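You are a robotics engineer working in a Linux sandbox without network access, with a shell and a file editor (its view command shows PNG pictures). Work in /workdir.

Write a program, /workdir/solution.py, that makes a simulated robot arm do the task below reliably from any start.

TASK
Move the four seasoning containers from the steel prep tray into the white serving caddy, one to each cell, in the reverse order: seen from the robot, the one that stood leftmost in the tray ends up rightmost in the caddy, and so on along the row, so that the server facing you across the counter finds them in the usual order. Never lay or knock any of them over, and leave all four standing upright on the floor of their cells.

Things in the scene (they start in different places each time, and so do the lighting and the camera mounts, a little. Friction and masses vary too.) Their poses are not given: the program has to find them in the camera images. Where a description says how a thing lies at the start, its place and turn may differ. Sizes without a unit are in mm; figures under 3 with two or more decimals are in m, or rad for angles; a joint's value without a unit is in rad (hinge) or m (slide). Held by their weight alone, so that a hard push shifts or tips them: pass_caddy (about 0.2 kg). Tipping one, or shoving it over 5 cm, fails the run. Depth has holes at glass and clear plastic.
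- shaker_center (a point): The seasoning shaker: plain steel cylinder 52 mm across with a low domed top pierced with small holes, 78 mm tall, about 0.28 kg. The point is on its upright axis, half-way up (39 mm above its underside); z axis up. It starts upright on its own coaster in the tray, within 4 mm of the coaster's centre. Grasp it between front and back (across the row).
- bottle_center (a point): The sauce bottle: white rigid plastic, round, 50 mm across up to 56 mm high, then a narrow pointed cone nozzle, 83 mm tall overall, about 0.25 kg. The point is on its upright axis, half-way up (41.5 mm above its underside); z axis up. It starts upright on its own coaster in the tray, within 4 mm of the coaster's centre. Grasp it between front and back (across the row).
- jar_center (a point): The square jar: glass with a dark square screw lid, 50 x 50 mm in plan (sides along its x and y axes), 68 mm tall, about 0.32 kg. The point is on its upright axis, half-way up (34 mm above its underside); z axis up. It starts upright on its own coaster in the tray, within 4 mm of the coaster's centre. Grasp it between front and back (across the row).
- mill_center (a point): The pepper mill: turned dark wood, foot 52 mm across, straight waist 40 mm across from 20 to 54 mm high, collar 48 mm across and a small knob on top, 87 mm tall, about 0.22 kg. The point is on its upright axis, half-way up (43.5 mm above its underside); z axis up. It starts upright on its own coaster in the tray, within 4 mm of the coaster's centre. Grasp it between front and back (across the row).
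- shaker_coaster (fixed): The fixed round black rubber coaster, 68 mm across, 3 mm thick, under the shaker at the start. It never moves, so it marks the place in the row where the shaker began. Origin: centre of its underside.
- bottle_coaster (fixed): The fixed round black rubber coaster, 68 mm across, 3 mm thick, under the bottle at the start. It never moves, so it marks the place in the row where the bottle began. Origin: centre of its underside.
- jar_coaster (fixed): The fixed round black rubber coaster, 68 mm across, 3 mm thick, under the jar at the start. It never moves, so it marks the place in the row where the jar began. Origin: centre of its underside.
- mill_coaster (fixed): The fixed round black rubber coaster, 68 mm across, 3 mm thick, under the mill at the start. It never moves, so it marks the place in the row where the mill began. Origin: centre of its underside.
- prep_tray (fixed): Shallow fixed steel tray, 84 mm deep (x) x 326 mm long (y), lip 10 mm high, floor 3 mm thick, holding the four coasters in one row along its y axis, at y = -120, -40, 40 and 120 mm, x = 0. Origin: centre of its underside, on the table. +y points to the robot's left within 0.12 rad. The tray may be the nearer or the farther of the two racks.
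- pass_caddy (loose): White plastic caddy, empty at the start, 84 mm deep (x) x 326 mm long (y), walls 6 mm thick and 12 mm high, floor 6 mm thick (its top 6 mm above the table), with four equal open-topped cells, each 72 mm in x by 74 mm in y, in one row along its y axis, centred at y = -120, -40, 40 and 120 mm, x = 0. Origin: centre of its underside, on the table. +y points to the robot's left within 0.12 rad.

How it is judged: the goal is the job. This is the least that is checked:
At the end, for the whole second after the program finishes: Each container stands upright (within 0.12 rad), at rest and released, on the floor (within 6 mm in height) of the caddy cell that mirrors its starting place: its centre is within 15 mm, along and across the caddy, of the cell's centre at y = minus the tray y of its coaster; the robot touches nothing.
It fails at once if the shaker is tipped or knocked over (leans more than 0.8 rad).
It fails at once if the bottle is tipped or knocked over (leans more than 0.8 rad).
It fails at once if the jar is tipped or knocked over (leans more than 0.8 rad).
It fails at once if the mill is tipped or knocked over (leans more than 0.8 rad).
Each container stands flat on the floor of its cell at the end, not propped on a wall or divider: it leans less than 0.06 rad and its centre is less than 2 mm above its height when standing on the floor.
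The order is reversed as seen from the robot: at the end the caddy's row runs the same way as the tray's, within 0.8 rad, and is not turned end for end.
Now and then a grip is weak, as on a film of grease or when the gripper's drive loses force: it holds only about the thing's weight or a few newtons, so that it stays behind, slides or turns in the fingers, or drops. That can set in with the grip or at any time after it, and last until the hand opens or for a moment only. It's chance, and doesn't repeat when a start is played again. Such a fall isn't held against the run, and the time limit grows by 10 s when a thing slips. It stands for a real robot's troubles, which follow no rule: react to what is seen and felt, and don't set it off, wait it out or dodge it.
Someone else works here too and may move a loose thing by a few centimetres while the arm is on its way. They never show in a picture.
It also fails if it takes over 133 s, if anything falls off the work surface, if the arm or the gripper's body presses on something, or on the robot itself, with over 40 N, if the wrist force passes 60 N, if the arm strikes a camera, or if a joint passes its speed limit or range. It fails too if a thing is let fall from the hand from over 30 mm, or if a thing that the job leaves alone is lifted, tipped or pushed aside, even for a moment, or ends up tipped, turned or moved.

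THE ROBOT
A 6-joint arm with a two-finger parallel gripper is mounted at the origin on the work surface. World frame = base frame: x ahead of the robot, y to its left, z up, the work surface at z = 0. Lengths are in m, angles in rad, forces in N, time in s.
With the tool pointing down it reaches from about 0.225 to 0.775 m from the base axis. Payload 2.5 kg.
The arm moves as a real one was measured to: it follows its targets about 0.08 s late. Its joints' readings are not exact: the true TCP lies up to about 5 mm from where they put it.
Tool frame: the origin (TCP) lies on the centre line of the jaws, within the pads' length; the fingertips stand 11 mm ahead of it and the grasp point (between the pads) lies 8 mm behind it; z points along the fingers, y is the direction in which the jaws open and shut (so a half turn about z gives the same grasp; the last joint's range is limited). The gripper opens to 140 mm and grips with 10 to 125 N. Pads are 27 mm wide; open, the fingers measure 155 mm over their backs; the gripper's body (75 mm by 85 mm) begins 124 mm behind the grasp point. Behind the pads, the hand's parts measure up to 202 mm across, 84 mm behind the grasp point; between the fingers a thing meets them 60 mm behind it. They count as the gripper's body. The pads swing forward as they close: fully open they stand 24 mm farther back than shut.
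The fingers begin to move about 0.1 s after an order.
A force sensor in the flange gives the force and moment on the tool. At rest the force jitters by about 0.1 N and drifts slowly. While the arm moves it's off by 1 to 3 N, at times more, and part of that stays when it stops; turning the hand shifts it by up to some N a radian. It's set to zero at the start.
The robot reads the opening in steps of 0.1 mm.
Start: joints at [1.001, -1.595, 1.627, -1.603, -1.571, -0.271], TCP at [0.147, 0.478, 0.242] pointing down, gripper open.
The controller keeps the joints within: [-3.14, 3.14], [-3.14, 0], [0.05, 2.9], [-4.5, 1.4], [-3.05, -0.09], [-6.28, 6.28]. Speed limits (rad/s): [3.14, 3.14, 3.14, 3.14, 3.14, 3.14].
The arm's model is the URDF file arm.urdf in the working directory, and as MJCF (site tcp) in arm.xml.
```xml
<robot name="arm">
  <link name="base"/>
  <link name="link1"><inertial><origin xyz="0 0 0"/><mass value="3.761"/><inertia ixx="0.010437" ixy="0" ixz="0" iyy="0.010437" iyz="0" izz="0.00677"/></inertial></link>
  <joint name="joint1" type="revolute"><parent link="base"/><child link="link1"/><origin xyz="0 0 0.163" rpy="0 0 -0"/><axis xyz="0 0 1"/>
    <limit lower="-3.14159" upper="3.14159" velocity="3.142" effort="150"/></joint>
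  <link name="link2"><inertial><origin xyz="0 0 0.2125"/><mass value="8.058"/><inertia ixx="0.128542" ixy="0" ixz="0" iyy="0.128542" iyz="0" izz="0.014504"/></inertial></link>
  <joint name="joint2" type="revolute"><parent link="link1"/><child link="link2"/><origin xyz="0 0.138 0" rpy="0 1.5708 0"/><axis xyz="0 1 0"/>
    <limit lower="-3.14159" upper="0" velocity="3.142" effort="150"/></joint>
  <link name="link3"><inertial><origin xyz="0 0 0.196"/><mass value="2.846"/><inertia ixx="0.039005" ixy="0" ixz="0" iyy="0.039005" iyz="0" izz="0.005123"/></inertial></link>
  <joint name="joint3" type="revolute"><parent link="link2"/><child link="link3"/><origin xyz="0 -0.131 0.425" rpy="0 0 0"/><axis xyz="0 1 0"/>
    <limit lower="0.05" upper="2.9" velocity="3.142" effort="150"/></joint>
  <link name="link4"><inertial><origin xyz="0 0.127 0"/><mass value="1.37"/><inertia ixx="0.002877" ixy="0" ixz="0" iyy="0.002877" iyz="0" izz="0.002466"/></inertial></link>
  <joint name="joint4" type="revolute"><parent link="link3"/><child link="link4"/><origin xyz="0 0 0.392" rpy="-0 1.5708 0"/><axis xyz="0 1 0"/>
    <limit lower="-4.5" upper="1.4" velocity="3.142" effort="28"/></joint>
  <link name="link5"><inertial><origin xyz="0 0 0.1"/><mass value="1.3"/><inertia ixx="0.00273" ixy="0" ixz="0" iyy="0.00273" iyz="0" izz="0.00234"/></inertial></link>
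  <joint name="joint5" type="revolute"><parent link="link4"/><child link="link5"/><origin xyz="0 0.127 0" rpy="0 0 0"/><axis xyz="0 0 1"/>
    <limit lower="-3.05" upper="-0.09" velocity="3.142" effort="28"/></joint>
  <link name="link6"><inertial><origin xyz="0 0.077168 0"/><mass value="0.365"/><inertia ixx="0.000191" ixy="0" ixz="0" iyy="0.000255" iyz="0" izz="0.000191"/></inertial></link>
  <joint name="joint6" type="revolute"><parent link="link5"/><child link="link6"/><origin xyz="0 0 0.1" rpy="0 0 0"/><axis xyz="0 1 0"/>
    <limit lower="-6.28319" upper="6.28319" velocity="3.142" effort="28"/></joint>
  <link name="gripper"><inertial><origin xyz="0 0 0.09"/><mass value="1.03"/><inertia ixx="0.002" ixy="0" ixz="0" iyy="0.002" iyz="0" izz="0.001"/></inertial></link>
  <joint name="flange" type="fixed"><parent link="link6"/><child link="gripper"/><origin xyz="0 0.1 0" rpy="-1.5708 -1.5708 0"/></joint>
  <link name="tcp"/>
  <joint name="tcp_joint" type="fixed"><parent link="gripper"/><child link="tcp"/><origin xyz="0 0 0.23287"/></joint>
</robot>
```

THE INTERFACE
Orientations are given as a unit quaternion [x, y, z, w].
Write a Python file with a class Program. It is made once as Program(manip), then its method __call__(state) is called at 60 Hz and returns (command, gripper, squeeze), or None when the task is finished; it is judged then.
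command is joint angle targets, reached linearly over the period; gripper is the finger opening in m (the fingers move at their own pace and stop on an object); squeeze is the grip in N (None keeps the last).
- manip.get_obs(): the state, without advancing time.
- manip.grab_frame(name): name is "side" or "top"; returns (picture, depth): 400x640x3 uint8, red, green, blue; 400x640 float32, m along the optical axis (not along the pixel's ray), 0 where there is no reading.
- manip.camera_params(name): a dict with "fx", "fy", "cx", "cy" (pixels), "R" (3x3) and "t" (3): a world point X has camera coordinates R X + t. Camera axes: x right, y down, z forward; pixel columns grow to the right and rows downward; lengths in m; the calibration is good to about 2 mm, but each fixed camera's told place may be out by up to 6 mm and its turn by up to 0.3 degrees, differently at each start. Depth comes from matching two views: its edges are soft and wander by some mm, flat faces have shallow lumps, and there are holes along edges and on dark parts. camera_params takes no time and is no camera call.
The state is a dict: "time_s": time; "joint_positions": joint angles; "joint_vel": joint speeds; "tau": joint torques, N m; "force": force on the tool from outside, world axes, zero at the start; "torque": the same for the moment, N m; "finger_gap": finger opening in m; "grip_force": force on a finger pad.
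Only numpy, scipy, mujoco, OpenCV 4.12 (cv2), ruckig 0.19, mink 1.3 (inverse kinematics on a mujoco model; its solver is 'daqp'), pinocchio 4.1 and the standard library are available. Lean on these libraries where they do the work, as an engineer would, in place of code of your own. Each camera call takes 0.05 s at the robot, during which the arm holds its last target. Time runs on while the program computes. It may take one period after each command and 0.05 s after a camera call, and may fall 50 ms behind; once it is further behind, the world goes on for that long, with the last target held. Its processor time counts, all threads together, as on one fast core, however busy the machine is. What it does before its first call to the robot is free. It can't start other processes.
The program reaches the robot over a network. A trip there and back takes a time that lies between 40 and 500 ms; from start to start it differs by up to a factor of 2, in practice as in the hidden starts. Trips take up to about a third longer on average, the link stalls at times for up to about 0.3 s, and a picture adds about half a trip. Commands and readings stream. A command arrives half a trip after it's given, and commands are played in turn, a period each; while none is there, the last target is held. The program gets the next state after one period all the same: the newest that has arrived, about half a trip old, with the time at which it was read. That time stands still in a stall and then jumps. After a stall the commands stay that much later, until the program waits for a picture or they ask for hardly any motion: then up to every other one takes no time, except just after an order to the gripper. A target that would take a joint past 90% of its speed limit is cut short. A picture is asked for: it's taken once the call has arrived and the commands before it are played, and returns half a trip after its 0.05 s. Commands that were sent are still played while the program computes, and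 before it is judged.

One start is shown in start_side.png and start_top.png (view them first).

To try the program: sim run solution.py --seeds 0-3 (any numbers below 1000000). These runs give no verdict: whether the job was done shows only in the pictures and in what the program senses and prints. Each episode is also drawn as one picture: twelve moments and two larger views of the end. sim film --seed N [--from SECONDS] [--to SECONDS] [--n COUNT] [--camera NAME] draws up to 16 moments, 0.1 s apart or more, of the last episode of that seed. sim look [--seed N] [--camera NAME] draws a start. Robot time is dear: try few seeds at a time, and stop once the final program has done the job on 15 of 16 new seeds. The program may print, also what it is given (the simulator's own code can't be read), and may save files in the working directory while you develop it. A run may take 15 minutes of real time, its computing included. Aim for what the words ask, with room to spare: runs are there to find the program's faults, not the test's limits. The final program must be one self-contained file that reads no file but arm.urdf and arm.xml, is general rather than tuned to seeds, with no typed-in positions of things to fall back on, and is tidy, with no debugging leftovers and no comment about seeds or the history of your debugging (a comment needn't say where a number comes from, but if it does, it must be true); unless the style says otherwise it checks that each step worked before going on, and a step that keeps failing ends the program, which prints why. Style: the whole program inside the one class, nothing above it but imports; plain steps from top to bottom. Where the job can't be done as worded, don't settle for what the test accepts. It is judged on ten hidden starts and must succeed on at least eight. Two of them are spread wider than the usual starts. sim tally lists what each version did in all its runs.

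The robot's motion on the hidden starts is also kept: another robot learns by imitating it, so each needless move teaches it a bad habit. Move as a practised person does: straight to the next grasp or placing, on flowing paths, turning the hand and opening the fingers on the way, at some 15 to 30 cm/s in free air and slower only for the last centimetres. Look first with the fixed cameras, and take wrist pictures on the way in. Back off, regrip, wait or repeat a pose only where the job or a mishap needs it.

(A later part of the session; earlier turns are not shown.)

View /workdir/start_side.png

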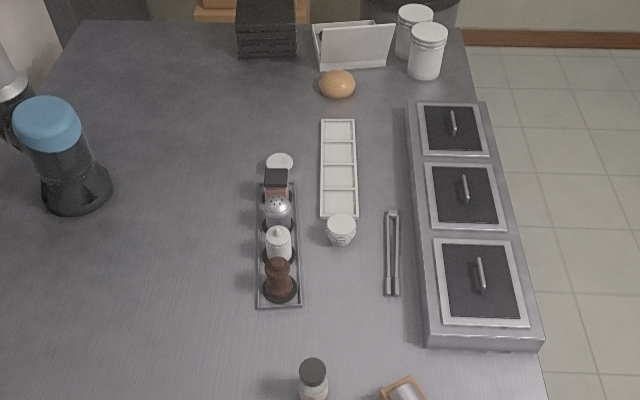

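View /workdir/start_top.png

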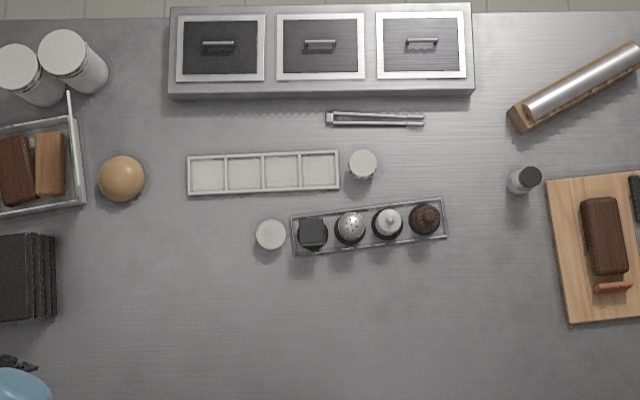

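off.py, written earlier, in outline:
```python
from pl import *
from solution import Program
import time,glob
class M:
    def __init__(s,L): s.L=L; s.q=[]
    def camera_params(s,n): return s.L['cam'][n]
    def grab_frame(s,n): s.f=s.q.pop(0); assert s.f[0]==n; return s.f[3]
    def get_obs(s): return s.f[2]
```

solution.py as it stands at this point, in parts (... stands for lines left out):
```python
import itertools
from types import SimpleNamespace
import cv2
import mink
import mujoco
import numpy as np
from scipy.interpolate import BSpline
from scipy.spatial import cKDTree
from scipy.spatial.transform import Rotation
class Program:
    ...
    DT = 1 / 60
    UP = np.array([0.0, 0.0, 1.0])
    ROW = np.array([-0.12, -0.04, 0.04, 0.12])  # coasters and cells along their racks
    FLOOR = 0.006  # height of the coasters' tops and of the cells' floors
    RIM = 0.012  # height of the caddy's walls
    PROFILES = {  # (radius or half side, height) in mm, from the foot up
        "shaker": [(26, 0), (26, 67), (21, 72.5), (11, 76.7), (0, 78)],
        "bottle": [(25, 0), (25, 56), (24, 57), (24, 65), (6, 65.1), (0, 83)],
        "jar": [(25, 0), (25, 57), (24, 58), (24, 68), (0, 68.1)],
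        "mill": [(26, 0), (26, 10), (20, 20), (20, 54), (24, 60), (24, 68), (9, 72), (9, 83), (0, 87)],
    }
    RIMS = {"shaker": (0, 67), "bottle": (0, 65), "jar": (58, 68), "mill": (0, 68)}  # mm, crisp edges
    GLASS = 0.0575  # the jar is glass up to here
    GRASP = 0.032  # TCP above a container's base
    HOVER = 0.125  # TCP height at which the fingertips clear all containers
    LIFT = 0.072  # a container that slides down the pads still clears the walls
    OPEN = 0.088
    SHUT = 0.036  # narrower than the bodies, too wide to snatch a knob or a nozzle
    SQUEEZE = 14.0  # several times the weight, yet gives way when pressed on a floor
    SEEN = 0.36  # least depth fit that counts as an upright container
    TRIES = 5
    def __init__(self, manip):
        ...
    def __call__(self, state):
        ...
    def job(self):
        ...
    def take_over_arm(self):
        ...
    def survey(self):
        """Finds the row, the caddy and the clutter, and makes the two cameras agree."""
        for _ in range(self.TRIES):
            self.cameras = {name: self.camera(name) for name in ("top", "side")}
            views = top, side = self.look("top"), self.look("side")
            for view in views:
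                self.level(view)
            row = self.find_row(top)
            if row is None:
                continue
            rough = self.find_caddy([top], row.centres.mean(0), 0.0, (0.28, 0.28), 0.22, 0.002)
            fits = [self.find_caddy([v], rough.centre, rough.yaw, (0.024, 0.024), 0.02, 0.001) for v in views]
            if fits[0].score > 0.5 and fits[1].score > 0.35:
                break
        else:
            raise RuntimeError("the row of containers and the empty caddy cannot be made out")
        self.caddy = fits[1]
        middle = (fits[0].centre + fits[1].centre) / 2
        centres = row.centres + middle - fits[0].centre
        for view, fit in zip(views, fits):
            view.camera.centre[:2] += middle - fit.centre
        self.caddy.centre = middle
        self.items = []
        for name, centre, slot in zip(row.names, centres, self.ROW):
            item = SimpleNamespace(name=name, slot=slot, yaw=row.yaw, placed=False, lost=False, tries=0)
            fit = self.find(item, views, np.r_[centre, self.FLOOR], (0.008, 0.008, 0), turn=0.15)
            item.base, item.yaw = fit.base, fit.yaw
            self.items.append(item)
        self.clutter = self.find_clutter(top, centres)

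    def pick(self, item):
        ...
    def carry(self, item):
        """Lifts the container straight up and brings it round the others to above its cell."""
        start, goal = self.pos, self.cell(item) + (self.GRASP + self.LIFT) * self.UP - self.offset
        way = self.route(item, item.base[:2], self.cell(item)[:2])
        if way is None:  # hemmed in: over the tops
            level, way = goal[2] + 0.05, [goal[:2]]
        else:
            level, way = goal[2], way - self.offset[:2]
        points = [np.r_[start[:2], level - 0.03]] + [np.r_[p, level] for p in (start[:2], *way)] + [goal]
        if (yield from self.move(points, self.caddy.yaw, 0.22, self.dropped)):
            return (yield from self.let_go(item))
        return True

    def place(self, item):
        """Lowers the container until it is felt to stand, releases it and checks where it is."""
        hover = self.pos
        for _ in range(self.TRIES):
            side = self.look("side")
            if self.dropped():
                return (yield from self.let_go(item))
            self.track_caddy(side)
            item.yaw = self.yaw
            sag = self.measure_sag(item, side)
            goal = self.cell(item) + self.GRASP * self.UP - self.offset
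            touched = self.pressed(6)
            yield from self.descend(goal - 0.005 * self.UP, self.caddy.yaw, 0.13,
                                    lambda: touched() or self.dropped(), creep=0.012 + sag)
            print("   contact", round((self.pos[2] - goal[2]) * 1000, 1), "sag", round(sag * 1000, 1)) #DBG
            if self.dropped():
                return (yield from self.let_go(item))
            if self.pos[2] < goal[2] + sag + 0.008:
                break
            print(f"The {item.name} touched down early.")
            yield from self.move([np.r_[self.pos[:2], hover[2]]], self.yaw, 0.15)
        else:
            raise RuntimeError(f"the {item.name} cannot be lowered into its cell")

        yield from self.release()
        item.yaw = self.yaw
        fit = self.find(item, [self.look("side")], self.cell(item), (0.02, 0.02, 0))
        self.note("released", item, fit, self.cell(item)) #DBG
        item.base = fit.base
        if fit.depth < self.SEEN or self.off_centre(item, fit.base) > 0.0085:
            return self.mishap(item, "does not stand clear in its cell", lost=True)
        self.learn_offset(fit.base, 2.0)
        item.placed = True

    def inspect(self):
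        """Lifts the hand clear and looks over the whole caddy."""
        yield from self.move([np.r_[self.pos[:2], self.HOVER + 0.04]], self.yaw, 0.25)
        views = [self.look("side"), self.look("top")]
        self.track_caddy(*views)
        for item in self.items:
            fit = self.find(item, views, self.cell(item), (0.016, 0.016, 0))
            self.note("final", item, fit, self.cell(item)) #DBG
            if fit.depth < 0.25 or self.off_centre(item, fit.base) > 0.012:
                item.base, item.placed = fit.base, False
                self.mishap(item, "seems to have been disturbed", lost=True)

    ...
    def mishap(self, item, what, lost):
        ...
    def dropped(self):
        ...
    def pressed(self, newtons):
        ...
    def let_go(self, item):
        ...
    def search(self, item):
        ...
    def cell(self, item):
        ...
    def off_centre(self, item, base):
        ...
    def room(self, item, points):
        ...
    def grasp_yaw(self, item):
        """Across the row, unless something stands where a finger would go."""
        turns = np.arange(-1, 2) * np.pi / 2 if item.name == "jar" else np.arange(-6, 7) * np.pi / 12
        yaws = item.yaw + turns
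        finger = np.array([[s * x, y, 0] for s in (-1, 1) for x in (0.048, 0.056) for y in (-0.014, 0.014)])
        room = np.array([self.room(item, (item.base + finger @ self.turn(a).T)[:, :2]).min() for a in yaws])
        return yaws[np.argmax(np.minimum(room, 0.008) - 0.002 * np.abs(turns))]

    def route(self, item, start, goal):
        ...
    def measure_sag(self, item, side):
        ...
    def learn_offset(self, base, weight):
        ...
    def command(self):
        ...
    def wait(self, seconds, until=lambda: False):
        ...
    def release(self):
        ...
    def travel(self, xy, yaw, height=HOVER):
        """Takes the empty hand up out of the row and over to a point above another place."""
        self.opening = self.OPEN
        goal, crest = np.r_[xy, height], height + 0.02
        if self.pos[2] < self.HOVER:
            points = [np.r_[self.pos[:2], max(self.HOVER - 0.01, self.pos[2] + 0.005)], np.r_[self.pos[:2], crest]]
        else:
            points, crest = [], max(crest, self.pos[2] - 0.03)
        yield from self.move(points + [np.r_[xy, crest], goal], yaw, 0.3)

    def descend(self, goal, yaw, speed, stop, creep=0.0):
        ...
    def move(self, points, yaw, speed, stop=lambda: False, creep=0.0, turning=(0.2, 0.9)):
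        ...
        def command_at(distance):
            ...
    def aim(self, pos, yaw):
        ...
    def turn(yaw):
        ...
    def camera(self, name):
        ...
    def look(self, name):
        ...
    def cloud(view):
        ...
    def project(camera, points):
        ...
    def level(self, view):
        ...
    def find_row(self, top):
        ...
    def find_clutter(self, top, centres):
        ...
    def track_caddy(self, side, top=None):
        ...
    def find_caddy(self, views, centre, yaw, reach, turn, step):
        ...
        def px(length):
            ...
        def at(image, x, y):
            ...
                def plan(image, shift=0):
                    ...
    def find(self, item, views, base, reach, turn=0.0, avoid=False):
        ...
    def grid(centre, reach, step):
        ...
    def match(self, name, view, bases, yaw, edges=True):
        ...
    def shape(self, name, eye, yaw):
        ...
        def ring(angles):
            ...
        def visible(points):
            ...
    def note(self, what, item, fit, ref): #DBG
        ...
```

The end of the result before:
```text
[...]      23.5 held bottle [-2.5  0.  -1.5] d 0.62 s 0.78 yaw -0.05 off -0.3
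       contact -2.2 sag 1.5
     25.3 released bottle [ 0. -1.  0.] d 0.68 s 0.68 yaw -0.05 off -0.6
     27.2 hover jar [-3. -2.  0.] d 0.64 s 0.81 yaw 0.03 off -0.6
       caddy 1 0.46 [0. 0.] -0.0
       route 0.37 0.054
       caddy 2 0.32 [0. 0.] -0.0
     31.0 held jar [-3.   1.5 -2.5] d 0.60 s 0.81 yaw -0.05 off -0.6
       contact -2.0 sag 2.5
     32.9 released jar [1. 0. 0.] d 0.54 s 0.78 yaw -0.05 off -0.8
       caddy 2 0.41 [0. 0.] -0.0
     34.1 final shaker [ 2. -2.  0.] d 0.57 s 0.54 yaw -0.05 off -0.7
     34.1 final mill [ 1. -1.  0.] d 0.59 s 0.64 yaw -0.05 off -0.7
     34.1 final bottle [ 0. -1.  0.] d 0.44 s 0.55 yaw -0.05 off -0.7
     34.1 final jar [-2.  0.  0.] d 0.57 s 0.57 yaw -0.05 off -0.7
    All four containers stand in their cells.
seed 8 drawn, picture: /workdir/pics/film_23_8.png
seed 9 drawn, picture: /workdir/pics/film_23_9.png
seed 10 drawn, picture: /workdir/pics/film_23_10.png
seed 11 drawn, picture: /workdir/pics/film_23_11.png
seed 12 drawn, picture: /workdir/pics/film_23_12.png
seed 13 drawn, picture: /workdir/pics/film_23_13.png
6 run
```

```bash
cd /workdir; python3 pl.py 182633 3 13; cp p.png p1.png;  python3 pl.py 422347 2.5 10; python3 - <<'E'
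import cv2,numpy as np
cv2.imwrite('m.png',np.vstack([cv2.imread(f'pics/film_23_{s}.png')[740:1000] for s in range(8,14)]))
E
```

View /workdir/p1.png

View /workdir/p.png

View /workdir/m.png

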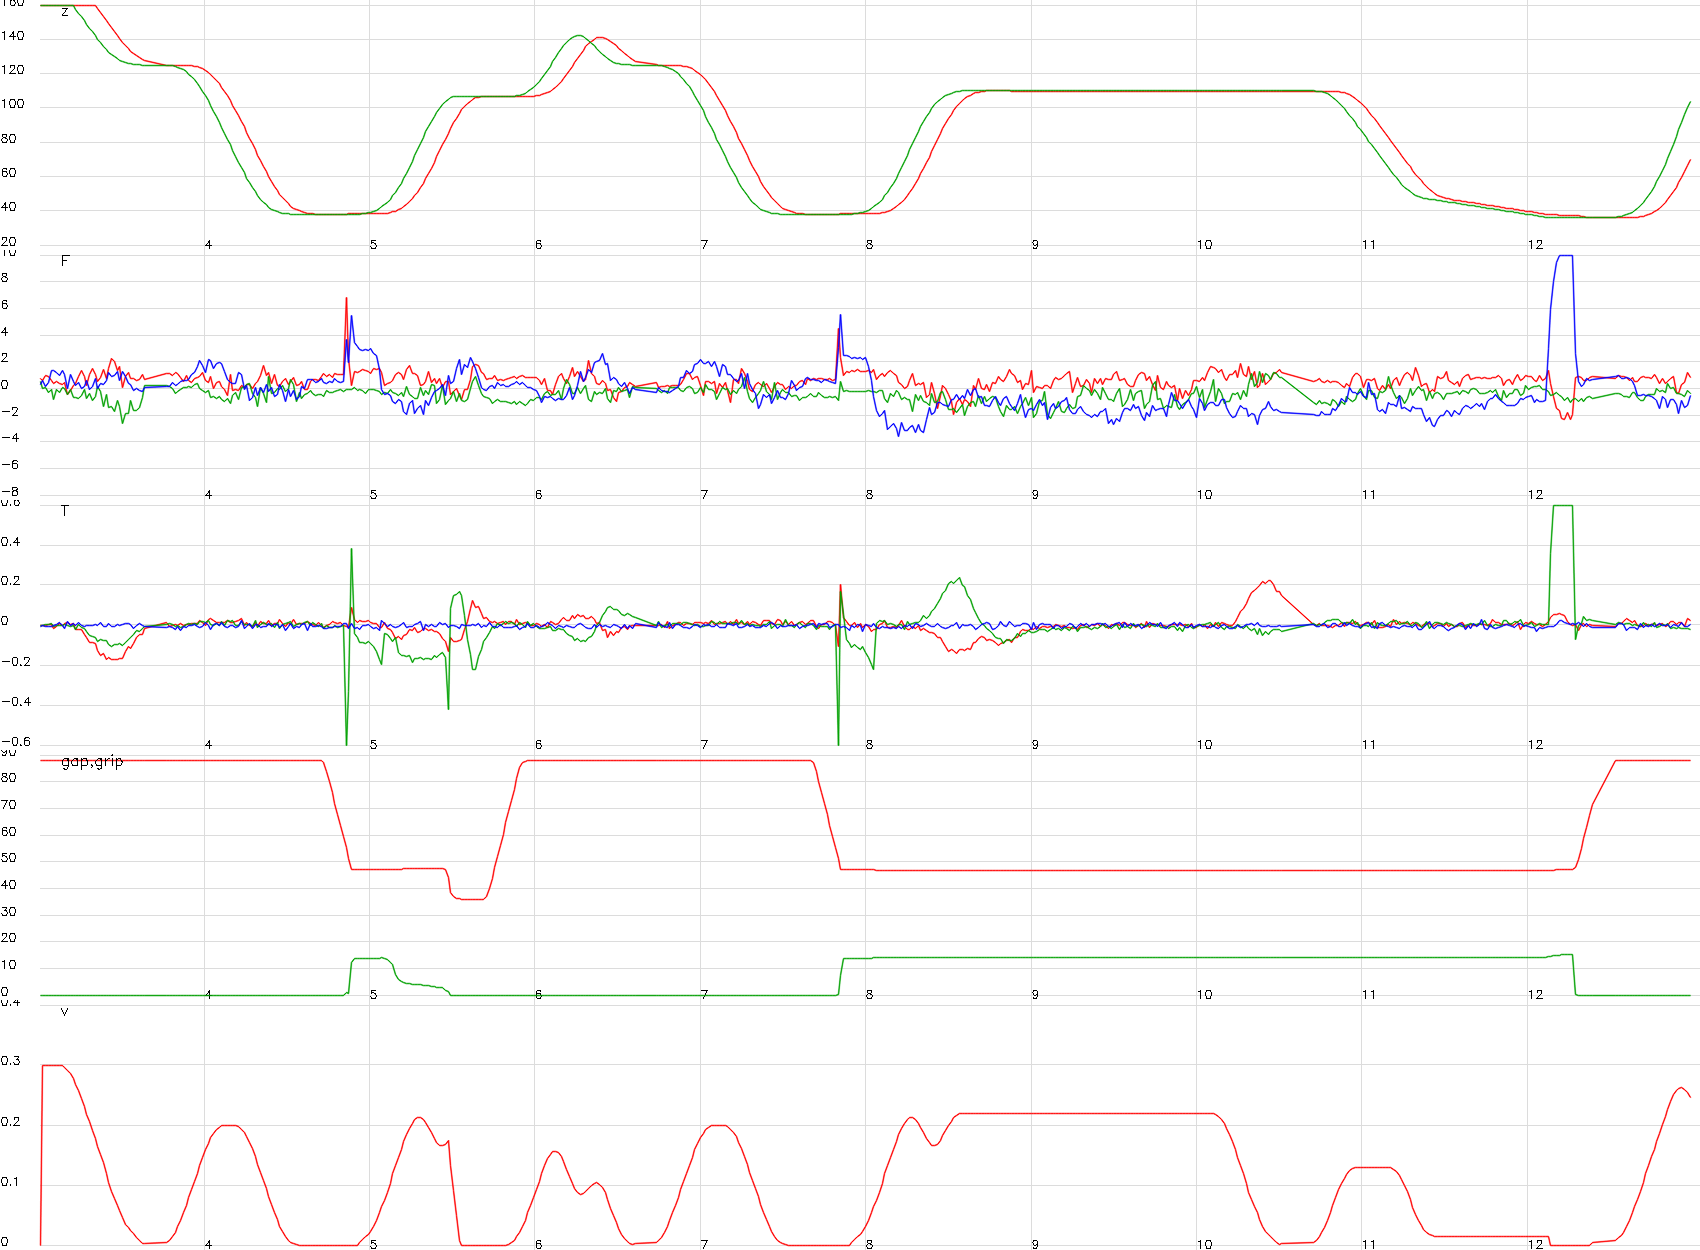

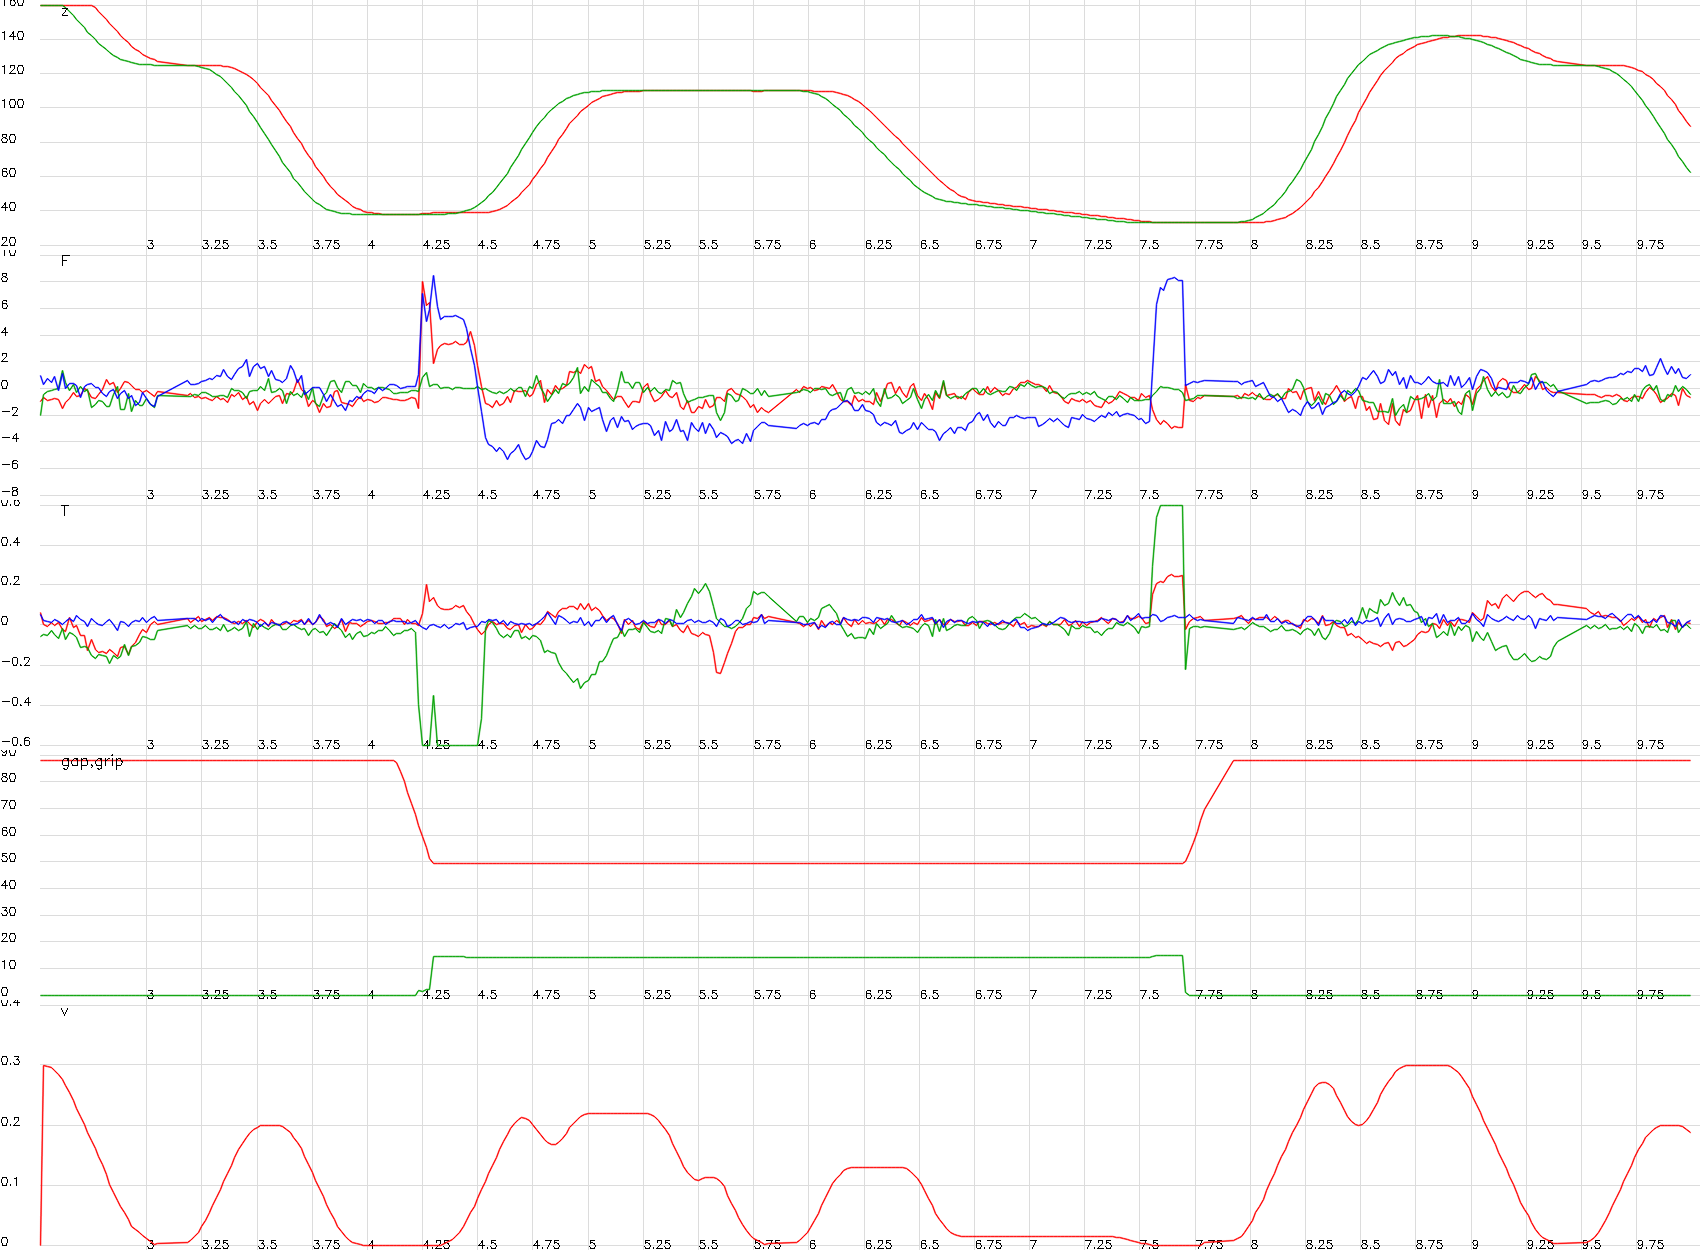

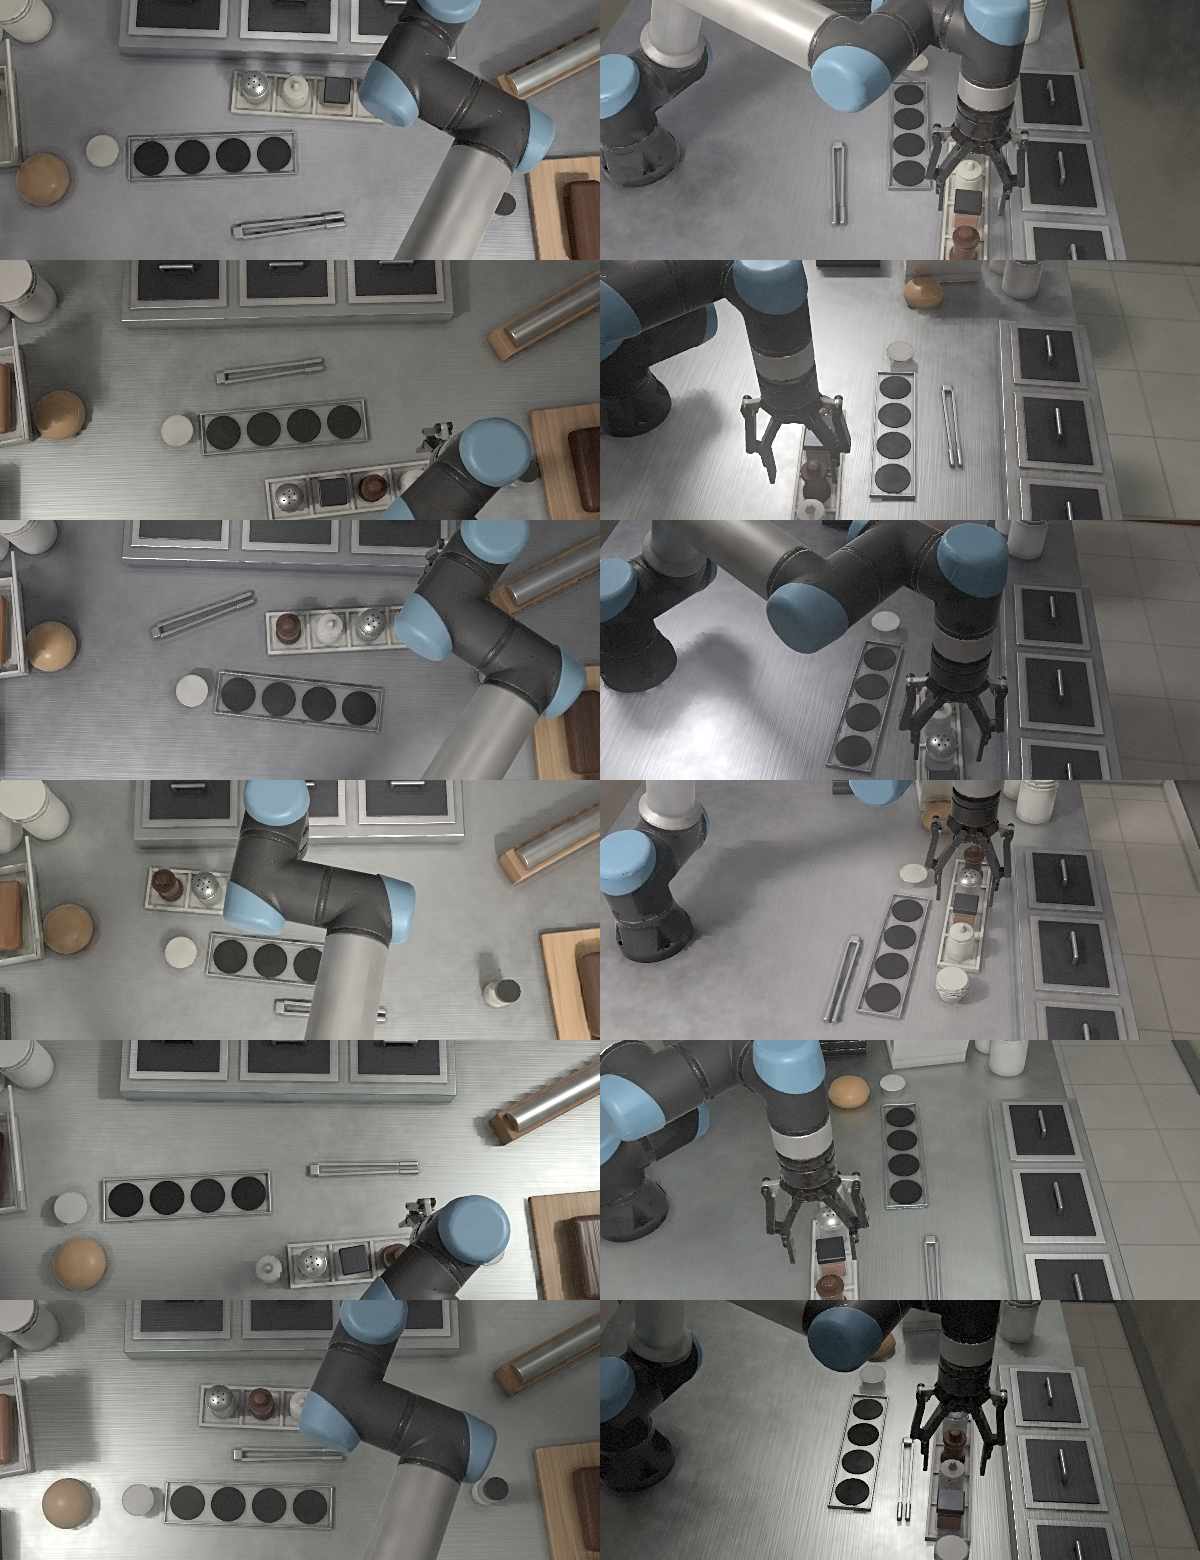

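```bash
cd /workdir; python3 - <<'E'
s=open('solution.py').read()
def rep(a,b):
    global s
    assert s.count(a)==1,a
    s=s.replace(a,b)
rep('''            if row is None:
                continue
            rough = self.find_caddy([top], row.centres.mean(0), 0.0, (0.28, 0.28), 0.22, 0.002)
''','''            rough = self.find_caddy([top], self.cloud(top)[170:230, 290:350, :2].reshape(-1, 2).mean(0), 0.0, (0.3, 0.5), 0.22, 0.002)
''')
rep('''self.cloud(top)[170:230, 290:350, :2].reshape(-1, 2).mean(0), 0.0''','''in_view, 0.0''')
rep('''            rough = self.find_caddy([top], in_view''','''            axis = top.camera.R[2]
            in_view = (top.camera.centre - axis * top.camera.centre[2] / axis[2])[:2]
            rough = self.find_caddy([top], in_view''')
rep("if fits[0].score > 0.5 and","if row and fits[0].score > 0.55 and")
rep('''        if (yield from self.move(points, self.caddy.yaw, 0.22, self.dropped)):
            return (yield from self.let_go(item))
        return True
''','''
        def fading():
            above_start = np.linalg.norm((self.pos - start)[:2]) < 0.005
            return above_start and self.state["grip_force"] < 0.5 * self.SQUEEZE

        if not (yield from self.move(points, self.caddy.yaw, 0.22, lambda: fading() or self.dropped())):
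            return True
        if self.dropped():
            return (yield from self.let_go(item))
        touched = self.pressed(6)
        yield from self.move([start], self.yaw, 0.08, lambda: touched() or self.dropped())
        yield from self.release()
        return self.mishap(item, "was put back, as the grip faded", lost=False)
''')
rep('''        if self.pos[2] < self.HOVER:
            points = [np.r_[self.pos[:2], max(self.HOVER - 0.01, self.pos[2] + 0.005)], np.r_[self.pos[:2], crest]]
''','''        if np.linalg.norm(goal[:2] - self.pos[:2]) < 0.03:
            points, crest = [], (self.pos[2] + height) / 2
        elif self.pos[2] < self.HOVER:
            points = [np.r_[self.pos[:2], max(self.HOVER - 0.01, self.pos[2] + 0.005)], np.r_[self.pos[:2], crest]]
''')
rep('''            points, crest = [], (self.pos[2] + height) / 2
        elif self.pos[2] < self.HOVER:
            points = [np.r_[self.pos[:2], max(self.HOVER - 0.01, self.pos[2] + 0.005)], np.r_[self.pos[:2], crest]]
        else:
            points, crest = [], max(crest, self.pos[2] - 0.03)
        yield from self.move(points + [np.r_[xy, crest], goal], yaw, 0.3)
''','''            points = [np.r_[here, height]]
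        elif z < self.HOVER:
            points = [np.r_[here, max(self.HOVER - 0.01, z + 0.005)], np.r_[here, crest], np.r_[xy, crest]]
        else:
            points = [np.r_[xy, max(crest, z - 0.03)]]
        yield from self.move(points + [np.r_[xy, height]], yaw, 0.3, turning=(0.3, 0.95))
''')
rep('''        goal, crest = np.r_[xy, height], height + 0.02
        if np.linalg.norm(goal[:2] - self.pos[:2]) < 0.03:''','''        here, z, crest = self.pos[:2], self.pos[2], height + 0.02
        if np.linalg.norm(xy - here) < 0.03:''')
rep("np.minimum(room, 0.008) - 0.002 * np.abs(turns)","np.minimum(room, 0.012) - 0.008 * np.abs(turns)")
rep("if fit.depth < self.SEEN or self.off_centre(item, fit.base) > 0.0085","if fit.depth < self.GLIMPSED or self.off_centre(item, fit.base) > 0.0085")
rep("fit.depth < 0.25 or","fit.depth < self.GLIMPSED or")
rep("    TRIES = 5","    GLIMPSED = 0.22  # the same for one that may be partly hidden\n    TRIES = 5")
open('solution.py','w').write(s)
E
cat > t5.py <<'E'
from off import *
import glob,copy,io,contextlib
from types import SimpleNamespace as NS
rng=np.random.default_rng(0)
for f in sorted(glob.glob('data/log_*')):
    n=f[9:15]; L,mm,p=setup(n)
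    mm.q=list(L['frames'][:2]); top=p.look('top'); c=p.caddy
    al=[p.find_caddy([top],c.centre+s*.08*p.turn(c.yaw)[:2,1],c.yaw,(.01,.01),.012,.001).score for s in (0,1,-1)]
    print(n,'t%.2f'%p.ts,c.centre.round(3),'side %.2f'%c.score,'top/alias',np.round(al,2),np.mean([i.base for i in p.items],0).round(3),[round(float(p.grasp_yaw(i)-i.yaw),2) for i in p.items])
    if n=='422347': continue
    F=L['frames']; res=[]
    for a,b in zip(F[2:],F[3:]):
        if a[0]=='side' and b[0]=='top':
            for k in range(3):
                mm.q=[a,b]; side=p.look('side'); d=rng.normal(size=2); d*=rng.uniform(.015,.045)/np.linalg.norm(d)
                if k==0: d=np.array([0,np.sign(d[1])*.035])
                p.caddy=NS(centre=c.centre+d,yaw=c.yaw+(k>0)*rng.uniform(-.1,.1),score=1)
                o=io.StringIO()
                with contextlib.redirect_stdout(o): p.track_caddy(side)
                e=np.linalg.norm(p.caddy.centre-c.centre)*1000+120*abs(p.caddy.yaw-c.yaw); res.append(e)
                if e>5: print('   BAD',a[2]['time_s'],d,o.getvalue())
    print('    moved-caddy errors',len(res),np.max(res).round(1))
E
OMP_NUM_THREADS=1 python3 t5.py
```

```text
182633 t1.51 [0.644 0.12 ] side 0.65 top/alias [0.74 0.58 0.6 ] [ 0.504 -0.006  0.006] [0.0, 0.0, 0.0, 0.0]
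    moved-caddy errors 3 1.0
198841 t0.90 [0.432 0.115] side 0.65 top/alias [0.75 0.63 0.6 ] [0.604 0.088 0.006] [0.0, 0.0, 0.0, 0.0]
    moved-caddy errors 27 1.7
218691 t0.58 [ 0.41  -0.132] side 0.61 top/alias [0.76 0.6  0.63] [ 0.539 -0.005  0.006] [0.0, 0.0, 0.0, 0.0]
   BAD 12.6333 [ 0.00220328 -0.04158522]    caddy 2 0.41 [  6.3 -39.5] 0.06
     best/stay 0.42 0.1
The caddy has been moved by 40 mm.

    moved-caddy errors 6 81.9
227581 t0.54 [0.642 0.001] side 0.61 top/alias [0.73 0.58 0.59] [0.454 0.068 0.006] [0.0, 0.0, 0.0, 0.0]
    moved-caddy errors 6 2.1
280472 t0.50 [0.629 0.053] side 0.69 top/alias [0.73 0.59 0.58] [ 0.473 -0.101  0.006] [0.0, 0.0, 0.0, 0.0]
    moved-caddy errors 27 2.1
298387 t0.96 [0.522 0.021] side 0.73 top/alias [0.76 0.61 0.62] [0.667 0.016 0.006] [0.0, 0.0, 0.0, 0.0]
    moved-caddy errors 27 1.7
332994 t0.57 [0.419 0.032] side 0.62 top/alias [0.77 0.62 0.62] [ 0.559 -0.148  0.006] [0.0, 0.0, 0.0, 0.0]
    moved-caddy errors 27 1.9
402030 t0.86 [0.632 0.109] side 0.65 top/alias [0.76 0.61 0.62] [0.452 0.061 0.006] [0.0, 0.0, 0.0, 0.0]
   BAD 13.8167 [ 0.    -0.035]    caddy 2 0.28 [  4.4 -45.8] -0.0
     best/stay 0.29 0.21
The caddy has been moved by 45 mm.

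    moved-caddy errors 27 80.0
422347 t0.56 [ 0.427 -0.186] side 0.72 top/alias [0.75 0.61 0.64] [0.546 0.175 0.006] [0.0, 0.0, 0.0, 0.0]
503977 t0.46 [0.66  0.132] side 0.66 top/alias [0.74 0.58 0.58] [0.54  0.056 0.006] [0.0, 0.0, 0.0, 0.0]
    moved-caddy errors 27 1.6
514927 t0.88 [0.584 0.127] side 0.57 top/alias [0.73 0.56 0.61] [0.452 0.085 0.006] [0.0, 0.0, 0.0, 0.0]
    moved-caddy errors 27 1.3
588097 t0.67 [ 0.628 -0.142] side 0.78 top/alias [0.75 0.58 0.6 ] [ 0.481 -0.048  0.006] [0.0, 0.0, 0.0, 0.0]
    moved-caddy errors 6 0.8
669939 t0.50 [ 0.671 -0.08 ] side 0.72 top/alias [0.75 0.59 0.6 ] [0.548 0.116 0.006] [0.0, 0.0, 0.0, 0.0]
    moved-caddy errors 3 1.5
```

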